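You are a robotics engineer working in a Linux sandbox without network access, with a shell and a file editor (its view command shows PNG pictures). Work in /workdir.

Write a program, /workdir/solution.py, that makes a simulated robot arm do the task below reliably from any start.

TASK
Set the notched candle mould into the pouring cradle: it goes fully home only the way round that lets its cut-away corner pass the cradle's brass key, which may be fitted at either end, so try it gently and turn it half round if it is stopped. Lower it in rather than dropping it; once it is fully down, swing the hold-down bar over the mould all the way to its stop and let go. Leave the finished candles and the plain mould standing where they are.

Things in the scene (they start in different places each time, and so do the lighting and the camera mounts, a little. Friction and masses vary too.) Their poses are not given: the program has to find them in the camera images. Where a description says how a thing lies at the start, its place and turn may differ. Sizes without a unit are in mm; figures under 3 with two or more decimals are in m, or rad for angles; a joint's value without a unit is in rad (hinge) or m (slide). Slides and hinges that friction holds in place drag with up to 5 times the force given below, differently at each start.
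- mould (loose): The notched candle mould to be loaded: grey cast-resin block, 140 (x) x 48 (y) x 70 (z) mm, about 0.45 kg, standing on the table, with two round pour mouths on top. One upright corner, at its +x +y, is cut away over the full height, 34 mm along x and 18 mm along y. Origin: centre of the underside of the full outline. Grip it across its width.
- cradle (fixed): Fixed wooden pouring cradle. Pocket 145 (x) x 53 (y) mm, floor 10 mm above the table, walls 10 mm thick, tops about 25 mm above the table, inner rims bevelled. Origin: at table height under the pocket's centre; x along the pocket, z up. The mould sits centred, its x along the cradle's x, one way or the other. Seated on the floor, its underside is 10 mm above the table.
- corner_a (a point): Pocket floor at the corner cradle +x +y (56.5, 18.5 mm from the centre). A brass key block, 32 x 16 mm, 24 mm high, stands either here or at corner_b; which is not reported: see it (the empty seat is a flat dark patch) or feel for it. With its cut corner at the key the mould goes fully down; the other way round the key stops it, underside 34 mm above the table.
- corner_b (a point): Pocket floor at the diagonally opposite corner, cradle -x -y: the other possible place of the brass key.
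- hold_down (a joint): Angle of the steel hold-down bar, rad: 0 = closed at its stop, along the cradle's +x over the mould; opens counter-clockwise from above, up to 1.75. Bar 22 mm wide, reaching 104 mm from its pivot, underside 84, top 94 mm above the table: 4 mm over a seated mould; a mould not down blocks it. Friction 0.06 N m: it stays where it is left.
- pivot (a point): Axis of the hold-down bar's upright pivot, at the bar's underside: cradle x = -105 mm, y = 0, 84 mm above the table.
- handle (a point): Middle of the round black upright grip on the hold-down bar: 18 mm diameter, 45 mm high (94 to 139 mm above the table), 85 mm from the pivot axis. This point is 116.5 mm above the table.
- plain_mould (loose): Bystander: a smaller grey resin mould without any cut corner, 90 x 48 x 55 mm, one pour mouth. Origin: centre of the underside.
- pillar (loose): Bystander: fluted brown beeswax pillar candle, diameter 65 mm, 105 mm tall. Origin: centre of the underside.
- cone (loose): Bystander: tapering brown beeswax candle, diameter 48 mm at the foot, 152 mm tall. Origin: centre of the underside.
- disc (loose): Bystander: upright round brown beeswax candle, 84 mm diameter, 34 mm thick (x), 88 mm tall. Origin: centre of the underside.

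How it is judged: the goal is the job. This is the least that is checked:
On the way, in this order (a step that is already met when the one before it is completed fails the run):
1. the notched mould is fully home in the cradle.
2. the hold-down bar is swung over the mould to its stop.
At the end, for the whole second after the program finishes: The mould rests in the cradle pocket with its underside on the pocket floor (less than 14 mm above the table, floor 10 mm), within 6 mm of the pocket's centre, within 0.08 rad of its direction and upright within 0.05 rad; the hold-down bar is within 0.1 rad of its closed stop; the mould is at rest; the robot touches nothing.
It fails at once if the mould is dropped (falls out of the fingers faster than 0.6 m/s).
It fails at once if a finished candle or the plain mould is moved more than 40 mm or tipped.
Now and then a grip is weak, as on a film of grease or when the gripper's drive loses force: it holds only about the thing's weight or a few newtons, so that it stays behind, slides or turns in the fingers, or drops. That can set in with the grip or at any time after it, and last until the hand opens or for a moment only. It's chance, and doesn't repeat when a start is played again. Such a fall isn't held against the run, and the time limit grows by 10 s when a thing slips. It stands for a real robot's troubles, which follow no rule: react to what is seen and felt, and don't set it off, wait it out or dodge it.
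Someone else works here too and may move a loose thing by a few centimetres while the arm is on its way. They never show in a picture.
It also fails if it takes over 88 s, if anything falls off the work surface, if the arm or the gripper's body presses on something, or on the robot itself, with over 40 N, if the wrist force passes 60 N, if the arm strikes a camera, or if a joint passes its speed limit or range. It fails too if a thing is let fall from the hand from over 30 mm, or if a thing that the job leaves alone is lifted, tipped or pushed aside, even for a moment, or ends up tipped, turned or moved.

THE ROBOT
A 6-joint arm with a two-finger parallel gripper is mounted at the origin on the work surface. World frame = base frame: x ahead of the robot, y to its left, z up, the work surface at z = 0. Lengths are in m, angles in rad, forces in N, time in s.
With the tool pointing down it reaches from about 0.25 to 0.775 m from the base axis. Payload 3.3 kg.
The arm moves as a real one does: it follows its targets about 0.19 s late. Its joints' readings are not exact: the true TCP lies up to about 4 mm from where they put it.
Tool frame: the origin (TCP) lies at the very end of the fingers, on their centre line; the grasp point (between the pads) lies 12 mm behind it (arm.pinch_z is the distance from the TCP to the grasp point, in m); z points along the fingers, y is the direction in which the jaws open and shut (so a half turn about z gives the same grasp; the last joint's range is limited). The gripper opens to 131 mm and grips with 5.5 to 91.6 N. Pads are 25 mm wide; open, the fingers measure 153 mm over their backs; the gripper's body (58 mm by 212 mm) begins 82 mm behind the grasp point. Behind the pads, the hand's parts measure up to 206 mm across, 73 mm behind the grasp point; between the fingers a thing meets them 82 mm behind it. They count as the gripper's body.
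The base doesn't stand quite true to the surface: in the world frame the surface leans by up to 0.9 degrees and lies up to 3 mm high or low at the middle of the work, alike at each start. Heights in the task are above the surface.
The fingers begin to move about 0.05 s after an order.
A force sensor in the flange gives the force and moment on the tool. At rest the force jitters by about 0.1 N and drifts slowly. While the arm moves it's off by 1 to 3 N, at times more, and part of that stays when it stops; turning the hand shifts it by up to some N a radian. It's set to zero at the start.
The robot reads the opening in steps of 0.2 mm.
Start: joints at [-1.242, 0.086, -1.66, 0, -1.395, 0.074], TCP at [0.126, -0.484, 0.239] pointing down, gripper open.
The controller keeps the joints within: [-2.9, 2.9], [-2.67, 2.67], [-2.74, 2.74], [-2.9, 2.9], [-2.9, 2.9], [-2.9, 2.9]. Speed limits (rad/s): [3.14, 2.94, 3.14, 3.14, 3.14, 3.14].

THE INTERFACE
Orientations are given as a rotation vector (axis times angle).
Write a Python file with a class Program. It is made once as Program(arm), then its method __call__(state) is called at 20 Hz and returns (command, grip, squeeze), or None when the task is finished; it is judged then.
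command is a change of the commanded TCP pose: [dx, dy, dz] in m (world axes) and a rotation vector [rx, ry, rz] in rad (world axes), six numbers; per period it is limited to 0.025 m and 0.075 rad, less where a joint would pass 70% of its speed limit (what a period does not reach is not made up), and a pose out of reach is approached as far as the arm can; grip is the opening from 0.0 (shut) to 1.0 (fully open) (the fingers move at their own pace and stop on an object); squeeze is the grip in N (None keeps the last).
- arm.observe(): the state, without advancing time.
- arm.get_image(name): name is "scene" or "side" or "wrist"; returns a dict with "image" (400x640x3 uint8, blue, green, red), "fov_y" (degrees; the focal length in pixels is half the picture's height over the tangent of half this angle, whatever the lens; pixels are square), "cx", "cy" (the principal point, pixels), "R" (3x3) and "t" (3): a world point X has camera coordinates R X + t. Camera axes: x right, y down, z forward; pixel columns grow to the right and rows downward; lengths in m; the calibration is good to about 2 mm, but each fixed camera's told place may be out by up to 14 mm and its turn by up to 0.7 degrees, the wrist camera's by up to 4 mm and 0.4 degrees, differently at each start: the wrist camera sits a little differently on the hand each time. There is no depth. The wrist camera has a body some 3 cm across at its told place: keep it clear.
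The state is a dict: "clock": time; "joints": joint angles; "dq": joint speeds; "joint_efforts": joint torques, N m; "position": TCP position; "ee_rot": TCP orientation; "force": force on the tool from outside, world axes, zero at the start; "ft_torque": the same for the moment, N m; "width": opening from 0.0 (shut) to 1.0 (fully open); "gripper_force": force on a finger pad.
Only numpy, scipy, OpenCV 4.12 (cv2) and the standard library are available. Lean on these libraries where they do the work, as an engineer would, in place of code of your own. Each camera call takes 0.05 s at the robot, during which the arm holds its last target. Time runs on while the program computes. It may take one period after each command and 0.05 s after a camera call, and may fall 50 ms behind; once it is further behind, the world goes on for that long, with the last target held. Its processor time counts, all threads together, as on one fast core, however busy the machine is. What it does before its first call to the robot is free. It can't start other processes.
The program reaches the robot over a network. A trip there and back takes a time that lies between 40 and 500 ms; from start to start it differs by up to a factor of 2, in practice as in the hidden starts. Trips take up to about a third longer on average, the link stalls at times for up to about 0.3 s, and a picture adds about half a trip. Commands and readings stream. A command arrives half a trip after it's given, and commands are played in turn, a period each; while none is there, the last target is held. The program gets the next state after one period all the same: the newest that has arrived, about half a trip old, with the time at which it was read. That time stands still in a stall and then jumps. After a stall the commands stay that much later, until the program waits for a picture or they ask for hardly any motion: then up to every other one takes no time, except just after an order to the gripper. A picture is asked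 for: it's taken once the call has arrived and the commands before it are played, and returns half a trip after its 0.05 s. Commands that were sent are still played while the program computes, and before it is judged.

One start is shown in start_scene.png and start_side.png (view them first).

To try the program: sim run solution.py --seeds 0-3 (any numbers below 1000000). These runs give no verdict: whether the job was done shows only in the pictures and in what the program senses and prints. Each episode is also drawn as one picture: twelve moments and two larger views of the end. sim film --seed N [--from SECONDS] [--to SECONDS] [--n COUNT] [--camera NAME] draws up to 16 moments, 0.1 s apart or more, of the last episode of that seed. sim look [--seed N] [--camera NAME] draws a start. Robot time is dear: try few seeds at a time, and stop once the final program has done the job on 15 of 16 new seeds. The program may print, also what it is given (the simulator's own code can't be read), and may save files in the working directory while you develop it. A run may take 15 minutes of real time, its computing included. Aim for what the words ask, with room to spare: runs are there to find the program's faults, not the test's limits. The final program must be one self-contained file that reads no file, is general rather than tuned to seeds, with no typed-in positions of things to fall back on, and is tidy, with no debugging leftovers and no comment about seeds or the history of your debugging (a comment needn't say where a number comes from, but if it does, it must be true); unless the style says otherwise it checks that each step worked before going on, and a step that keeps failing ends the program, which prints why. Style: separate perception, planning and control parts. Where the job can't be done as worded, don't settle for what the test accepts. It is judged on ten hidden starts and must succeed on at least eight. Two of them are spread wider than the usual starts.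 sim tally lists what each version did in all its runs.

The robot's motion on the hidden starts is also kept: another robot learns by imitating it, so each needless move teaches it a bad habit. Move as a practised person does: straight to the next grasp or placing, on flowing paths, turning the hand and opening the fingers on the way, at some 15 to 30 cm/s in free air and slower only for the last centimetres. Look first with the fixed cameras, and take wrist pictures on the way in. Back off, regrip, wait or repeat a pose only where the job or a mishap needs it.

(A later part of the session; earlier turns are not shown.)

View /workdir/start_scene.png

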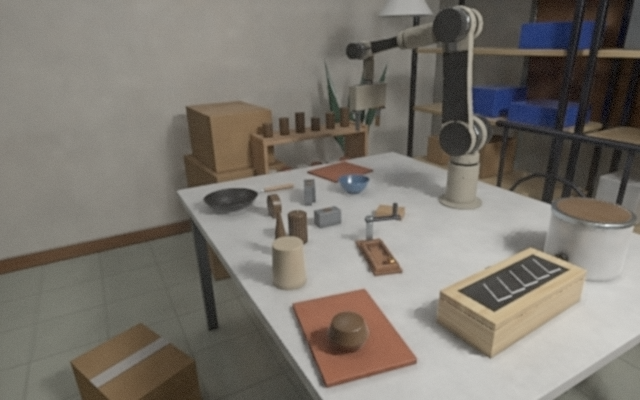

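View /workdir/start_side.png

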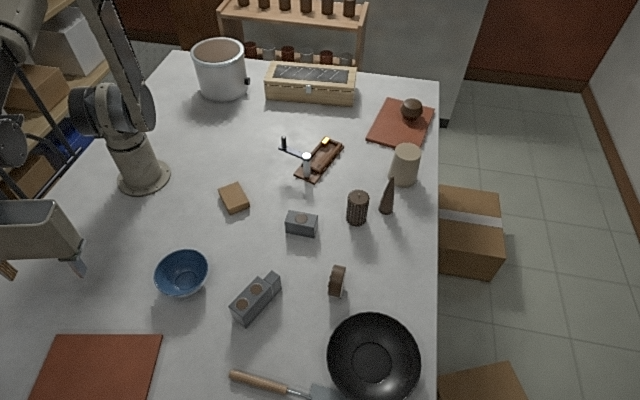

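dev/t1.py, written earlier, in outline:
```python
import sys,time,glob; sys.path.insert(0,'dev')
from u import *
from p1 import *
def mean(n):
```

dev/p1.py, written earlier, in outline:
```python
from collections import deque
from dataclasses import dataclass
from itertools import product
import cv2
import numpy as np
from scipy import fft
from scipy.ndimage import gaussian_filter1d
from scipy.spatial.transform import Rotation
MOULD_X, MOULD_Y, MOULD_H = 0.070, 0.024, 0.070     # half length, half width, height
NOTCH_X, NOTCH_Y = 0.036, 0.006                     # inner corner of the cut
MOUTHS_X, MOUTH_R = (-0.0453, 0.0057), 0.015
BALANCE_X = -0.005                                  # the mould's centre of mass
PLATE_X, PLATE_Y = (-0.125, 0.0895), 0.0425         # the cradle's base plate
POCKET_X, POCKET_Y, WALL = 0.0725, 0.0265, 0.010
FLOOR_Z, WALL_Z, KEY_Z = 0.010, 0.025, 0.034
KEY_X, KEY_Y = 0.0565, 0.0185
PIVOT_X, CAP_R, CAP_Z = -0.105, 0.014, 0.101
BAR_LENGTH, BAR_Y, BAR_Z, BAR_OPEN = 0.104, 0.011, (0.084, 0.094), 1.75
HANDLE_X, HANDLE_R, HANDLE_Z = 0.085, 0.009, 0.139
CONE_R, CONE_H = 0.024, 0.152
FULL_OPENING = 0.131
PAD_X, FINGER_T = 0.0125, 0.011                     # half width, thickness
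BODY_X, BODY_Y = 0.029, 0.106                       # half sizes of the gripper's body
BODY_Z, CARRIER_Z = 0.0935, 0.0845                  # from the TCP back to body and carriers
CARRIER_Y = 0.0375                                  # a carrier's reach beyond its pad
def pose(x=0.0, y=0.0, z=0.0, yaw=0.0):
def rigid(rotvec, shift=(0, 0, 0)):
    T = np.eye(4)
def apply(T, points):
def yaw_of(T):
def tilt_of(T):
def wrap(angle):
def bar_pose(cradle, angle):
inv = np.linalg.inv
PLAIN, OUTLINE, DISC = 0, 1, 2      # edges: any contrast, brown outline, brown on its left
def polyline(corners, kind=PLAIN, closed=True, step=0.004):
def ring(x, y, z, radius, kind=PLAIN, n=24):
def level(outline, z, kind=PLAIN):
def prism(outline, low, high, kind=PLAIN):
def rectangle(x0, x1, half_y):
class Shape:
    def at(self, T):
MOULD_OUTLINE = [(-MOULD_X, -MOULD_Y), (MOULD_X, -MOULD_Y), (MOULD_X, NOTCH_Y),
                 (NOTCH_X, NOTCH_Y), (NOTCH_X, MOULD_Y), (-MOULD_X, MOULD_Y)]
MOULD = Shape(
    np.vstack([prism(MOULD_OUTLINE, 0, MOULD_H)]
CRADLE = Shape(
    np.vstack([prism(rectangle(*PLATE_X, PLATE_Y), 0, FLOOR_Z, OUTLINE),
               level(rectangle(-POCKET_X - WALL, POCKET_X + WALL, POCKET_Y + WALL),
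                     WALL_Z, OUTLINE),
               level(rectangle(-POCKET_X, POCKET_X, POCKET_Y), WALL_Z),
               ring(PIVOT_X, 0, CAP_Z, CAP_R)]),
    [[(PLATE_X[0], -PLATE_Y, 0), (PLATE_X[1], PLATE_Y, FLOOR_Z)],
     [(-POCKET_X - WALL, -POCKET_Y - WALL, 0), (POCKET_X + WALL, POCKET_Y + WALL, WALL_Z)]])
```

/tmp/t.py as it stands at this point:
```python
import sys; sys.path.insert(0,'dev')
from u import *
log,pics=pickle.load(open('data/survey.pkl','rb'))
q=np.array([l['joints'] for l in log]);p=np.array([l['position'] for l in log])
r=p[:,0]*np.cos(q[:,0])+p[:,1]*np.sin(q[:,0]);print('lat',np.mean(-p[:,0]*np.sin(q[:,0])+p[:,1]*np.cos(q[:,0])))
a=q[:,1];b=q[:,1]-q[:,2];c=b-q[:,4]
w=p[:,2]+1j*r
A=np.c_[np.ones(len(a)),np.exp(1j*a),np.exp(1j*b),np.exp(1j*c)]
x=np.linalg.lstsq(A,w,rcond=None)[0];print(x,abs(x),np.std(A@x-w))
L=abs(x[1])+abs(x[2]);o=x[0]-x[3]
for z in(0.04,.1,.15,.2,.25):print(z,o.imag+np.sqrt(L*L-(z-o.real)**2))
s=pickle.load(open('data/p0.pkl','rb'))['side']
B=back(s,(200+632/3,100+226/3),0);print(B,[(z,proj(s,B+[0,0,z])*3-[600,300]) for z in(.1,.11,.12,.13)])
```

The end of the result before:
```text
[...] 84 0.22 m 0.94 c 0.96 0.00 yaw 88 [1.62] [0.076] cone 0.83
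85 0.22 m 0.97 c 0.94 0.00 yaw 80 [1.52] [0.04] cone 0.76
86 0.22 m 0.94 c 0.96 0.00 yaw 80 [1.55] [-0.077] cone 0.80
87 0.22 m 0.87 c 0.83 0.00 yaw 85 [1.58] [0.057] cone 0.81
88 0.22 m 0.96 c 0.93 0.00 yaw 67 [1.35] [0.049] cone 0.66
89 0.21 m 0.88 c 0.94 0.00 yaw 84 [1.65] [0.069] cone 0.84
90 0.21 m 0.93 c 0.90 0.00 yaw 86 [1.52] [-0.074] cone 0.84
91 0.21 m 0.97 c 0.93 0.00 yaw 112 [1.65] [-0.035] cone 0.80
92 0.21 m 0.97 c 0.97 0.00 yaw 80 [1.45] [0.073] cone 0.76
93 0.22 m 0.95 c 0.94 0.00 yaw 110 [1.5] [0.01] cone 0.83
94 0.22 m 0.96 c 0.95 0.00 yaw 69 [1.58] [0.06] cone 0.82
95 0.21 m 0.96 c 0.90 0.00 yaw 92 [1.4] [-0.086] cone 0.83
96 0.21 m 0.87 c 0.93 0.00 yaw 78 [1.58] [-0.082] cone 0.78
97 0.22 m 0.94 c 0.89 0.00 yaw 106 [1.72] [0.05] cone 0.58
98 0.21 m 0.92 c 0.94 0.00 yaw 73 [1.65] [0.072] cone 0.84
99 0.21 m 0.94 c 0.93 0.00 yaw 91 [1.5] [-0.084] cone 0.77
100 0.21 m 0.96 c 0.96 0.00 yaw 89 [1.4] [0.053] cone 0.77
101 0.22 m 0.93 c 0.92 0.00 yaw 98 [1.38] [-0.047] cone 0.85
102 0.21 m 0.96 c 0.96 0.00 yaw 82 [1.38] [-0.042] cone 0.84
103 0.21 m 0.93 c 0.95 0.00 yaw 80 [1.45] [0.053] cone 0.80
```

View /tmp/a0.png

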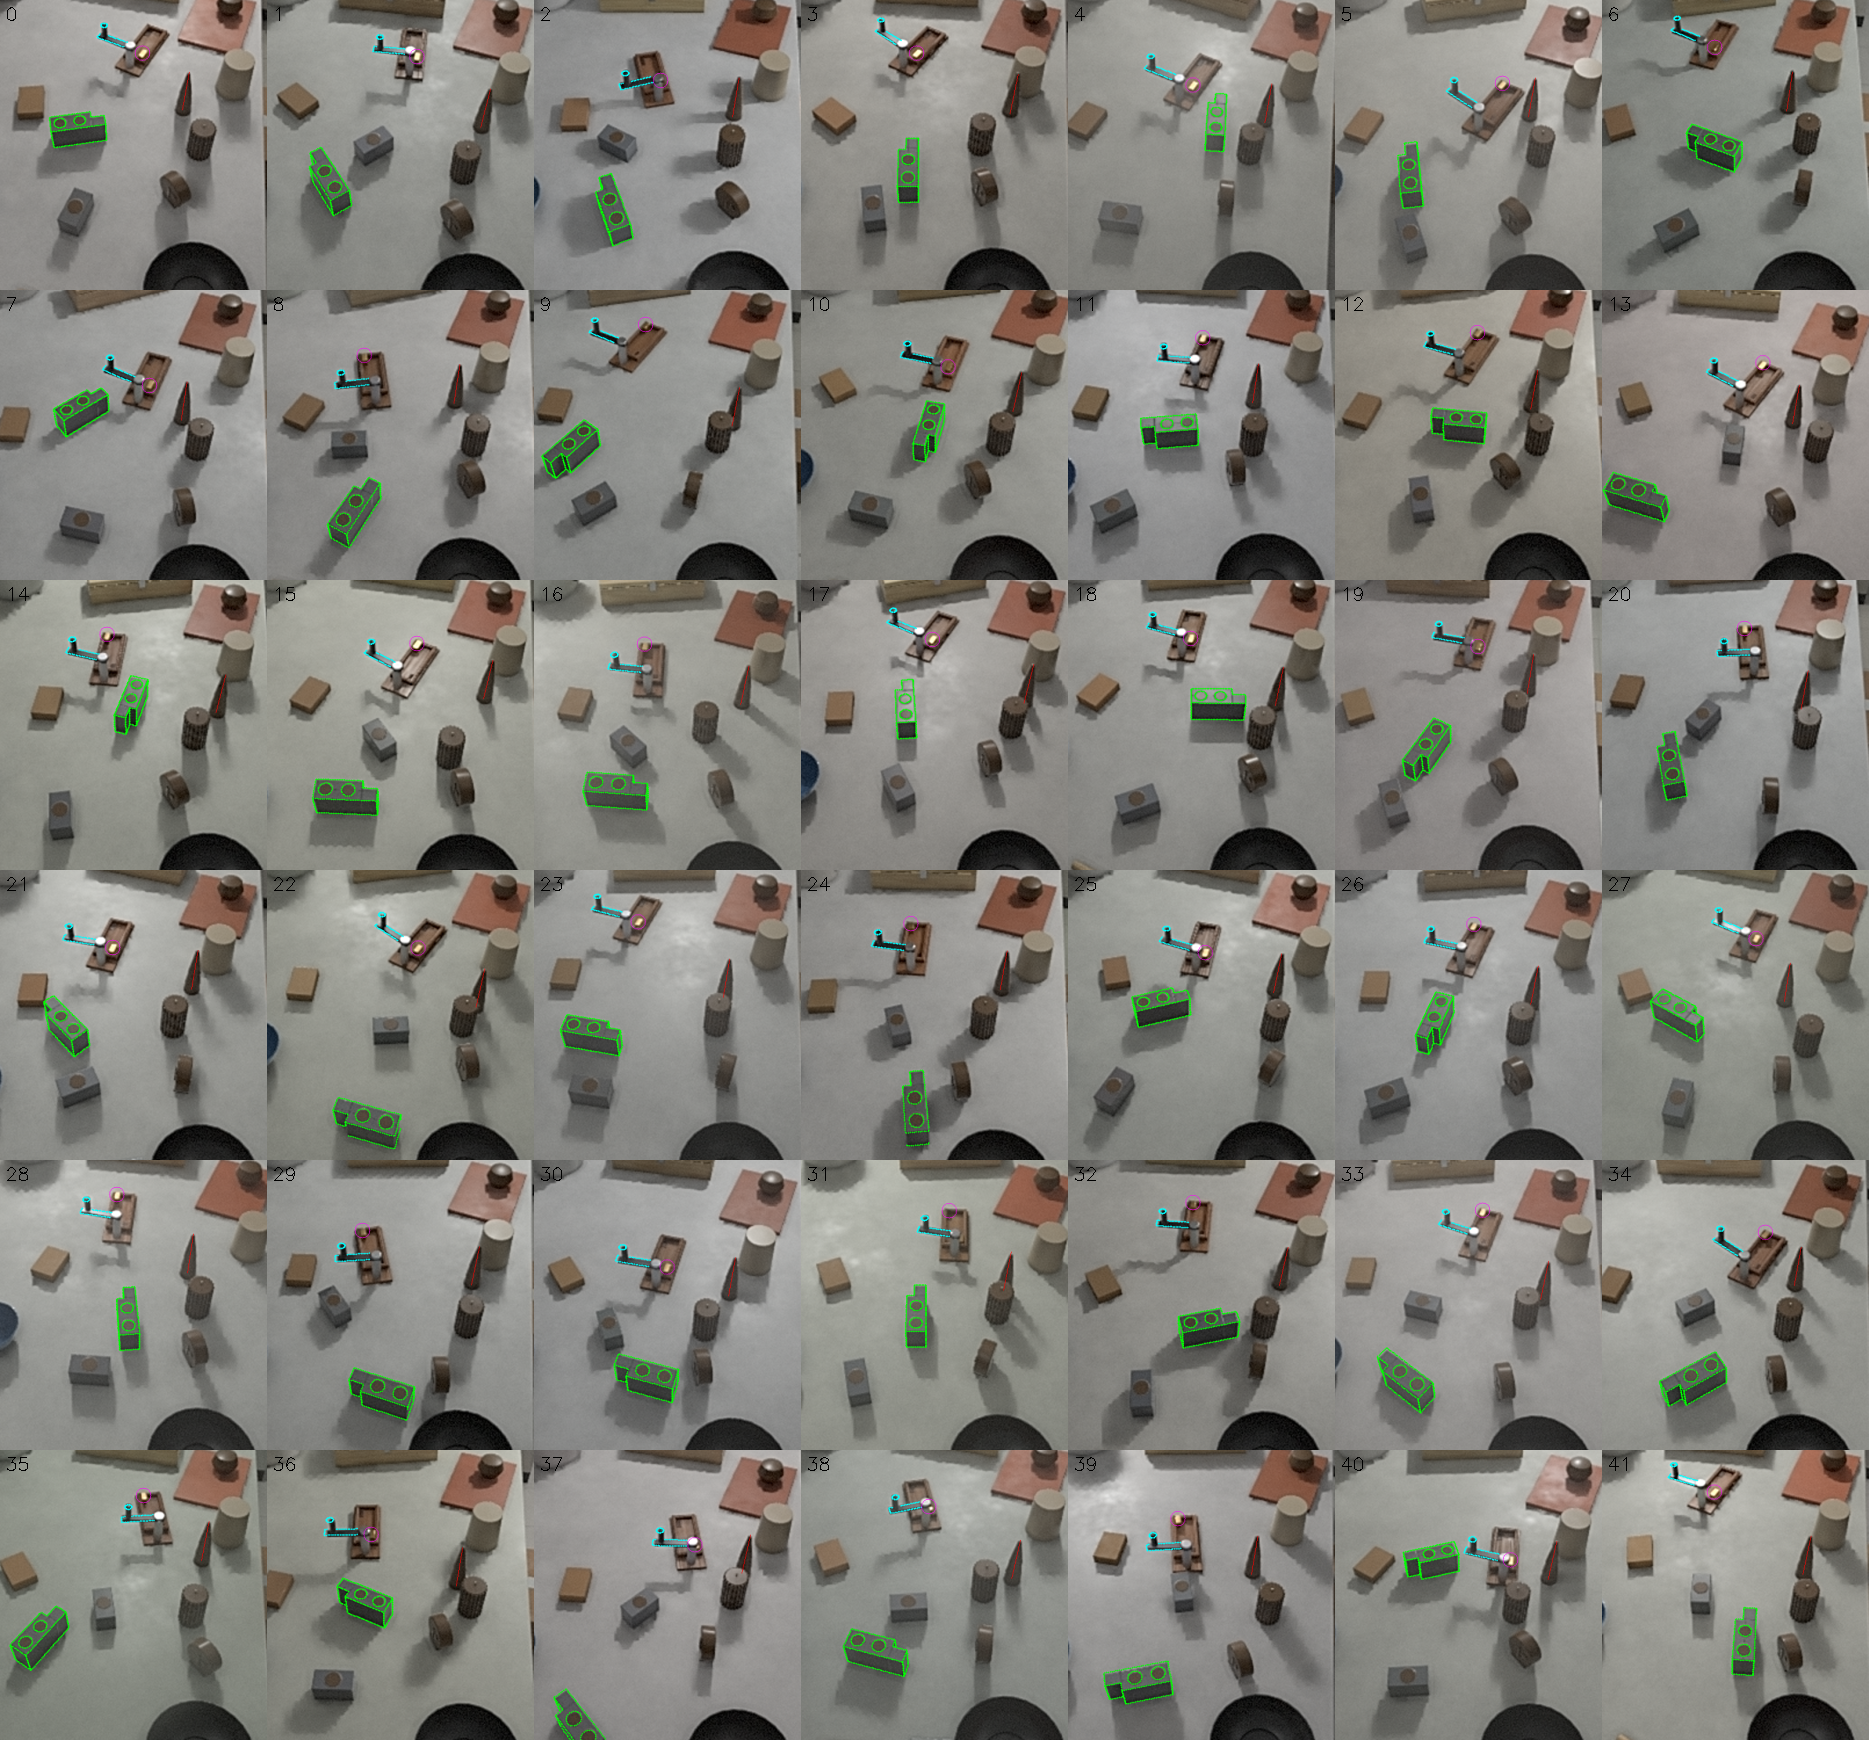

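```bash
cd /workdir; cat > dev/t3.py <<'E'
import sys,time; sys.path.insert(0,'dev')
from t1 import *
import p1
class Arm:
    def get_image(s,n): return s.d[n]
arm=Arm(); eyes=Eyes(arm); out=[]
L=[]; p1.trace=lambda *a:L.append(a)
for i in [6,31,35,36,37,38,40,44,47,59,63,64,67,72,76,78,93,30]:
    n=i+6; v=View(dict(mean('side'),image=cv2.imread(f'looks/side_{n}.png'))); T=eyes.cradle_anywhere(v).pose
    b=find_bar(v,T,np.arange(0,1.78,.025))[0]; e=key_evidence(v,T,b)
    c=v.project(T[:3,3]).astype(int); im=cv2.resize(v.image[c[1]-26:c[1]+26,c[0]-20:c[0]+20].astype(np.uint8),None,fx=7,fy=7,interpolation=cv2.INTER_CUBIC)
    for s in (1,-1): cv2.circle(im,tuple(((v.project(apply(T,(s*KEY_X,s*KEY_Y,KEY_Z)))-c+[20,26]+.5)*7).astype(int)),2,(255,0,0),-1)
    out.append(cv2.putText(im,'%d %.3f'%(i,e),(5,20),0,.6,(0,0,0)))
cv2.imwrite('/tmp/a0.png',np.vstack([np.hstack(out[i:i+6]) for i in range(0,18,6)]))
log,pics=pickle.load(open('data/survey.pkl','rb'))
arm.d=dict(side=pics[0],scene=pics[1],wrist=S[2]['wrist']); sc=eyes.survey(rigid(S[2]['st']['ee_rot'],S[2]['st']['position']))
def show(T): return np.r_[T[:3,3]*1000,Ro.from_matrix(T[:3,:3]).as_euler('xyz',degrees=True)].round(1)
print(show(sc.mould),show(sc.cradle)); out=[]
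for p in pics[2:]:
    if p['name']!='wrist' or p['tag']=='open': continue
    arm.d={'wrist':p}; L.clear(); t0=time.process_time(); v,tool=eyes.wrist(p['st']['width']*.131); im=cv2.resize(p['image'],None,fx=1.5,fy=1.5); t=p['tag']; sol=[]
    if t in('m_moving','m_high','m_low','m_open'):
        m=eyes.mould_below(v,sc.mould); held=inv(tool)@m; print(t,show(m),L[-1][1].score,time.process_time()-t0); draw(im,v,MOULD,m,(0,255,0),1.5)
    elif t[0]!='c':
        h=eyes.mould_in_hand(v,tool,held); print(t,'held',show(h),[l[1].score for l in L],time.process_time()-t0); draw(im,v,MOULD,tool@h,(0,255,0),1.5); sol=MOULD.at(tool@h)
    if t[0]!='m':
        t0=time.process_time(); sol=sol+BAR.at(bar_pose(sc.cradle,sc.bar)); f=eyes.cradle_near(v,sc.cradle,sol); print(t,show(f.pose),f.score,f.count,find_bar(v,f.pose,sc.bar+np.arange(-.3,.3,.015)),time.process_time()-t0); draw(im,v,CRADLE,f.pose,(255,255,0),1.5,sol+POST.at(f.pose))
    out.append(im[:460,180:660])
out+=[out[0]*0]*(-len(out)%4)
cv2.imwrite('/tmp/a1.png',np.vstack([np.hstack(out[i:i+4]) for i in range(0,len(out),4)]))
E
export OMP_NUM_THREADS=1 OPENBLAS_NUM_THREADS=1; python3 dev/t3.py
```

View /tmp/a0.png

View /tmp/a1.png

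```text
[ 524.3 -281.5   -2.3   -0.1    0.1  120.3] [535.5 190.4  -2.8  -0.1   0.3 110. ]
m_moving [ 525.2 -267.6   -8.3   -0.4   -0.   120.5] 0.934585452079773 0.02777679899999974
m_high [ 523.3 -270.5    2.2    0.1   -0.1  120.6] 0.948327898979187 0.026865919000000016
c0 [531.9 199.5   2.4   0.2   0.  110.4] 0.9635676741600037 235 (np.float64(1.5850000000000002), np.float32(0.93927956)) 0.03602112600000007
c1 [533.  199.4   2.1   0.    0.2 110.3] 0.9641633033752441 205 (np.float64(1.5850000000000002), np.float32(0.860063)) 0.03744949499999972
c2 [533.4 200.1   1.6  -0.3   0.3 110.3] 0.9406357407569885 209 (np.float64(1.9600000000000006), 0.17954209744930266) 0.03646333600000018
c3 [533.3 200.3   1.3  -0.1   0.  110.4] 0.939980149269104 145 (np.float64(1.5850000000000002), np.float32(0.8109301)) 0.03621827600000005
m_low [ 523.7 -271.     2.9    0.1   -0.   120.6] 0.9604745507240295 0.028384539000000153
m_open [ 524.  -271.     3.2    0.     0.   120.5] 0.9636822938919067 0.028370529000000033
m_grip held [ -14.    -2.2   44.3 -179.5    0.3  180. ] [0.9481303691864014] 0.010411736000000005
m_up held [ -14.2   -1.8   44.6 -179.1    0.4  180. ] [0.9634522795677185] 0.01126824599999976
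held_c held [ -14.    -1.1   44.2 -179.     0.1  179.6] [0.9314827919006348] 0.009368637000000124
held_c [533.3 199.7   2.7  -0.   -0.  110.2] 0.9167336821556091 110 (np.float64(1.3900000000000001), np.float32(0.83429396)) 0.03756872599999994
held_low held [-14.1  -3.   46.5 180.   -0.2 179.9] [0.9001315832138062] 0.00968565599999982
held_low [535.1 194.3   2.3  -0.1   0.4 110.4] 0.7033597826957703 103 (np.float64(1.375), np.float32(0.41125104)) 0.037616475000000094
touch held [ -11.9   -1.4   44.4 -179.    -1.8  179.8] [0.9222894906997681] 0.009887737000000119
touch [533.6 199.5   3.2  -0.   -0.  110.2] 0.8845056891441345 97 (np.float64(1.3900000000000001), np.float32(0.85947865)) 0.036946506000000046
```

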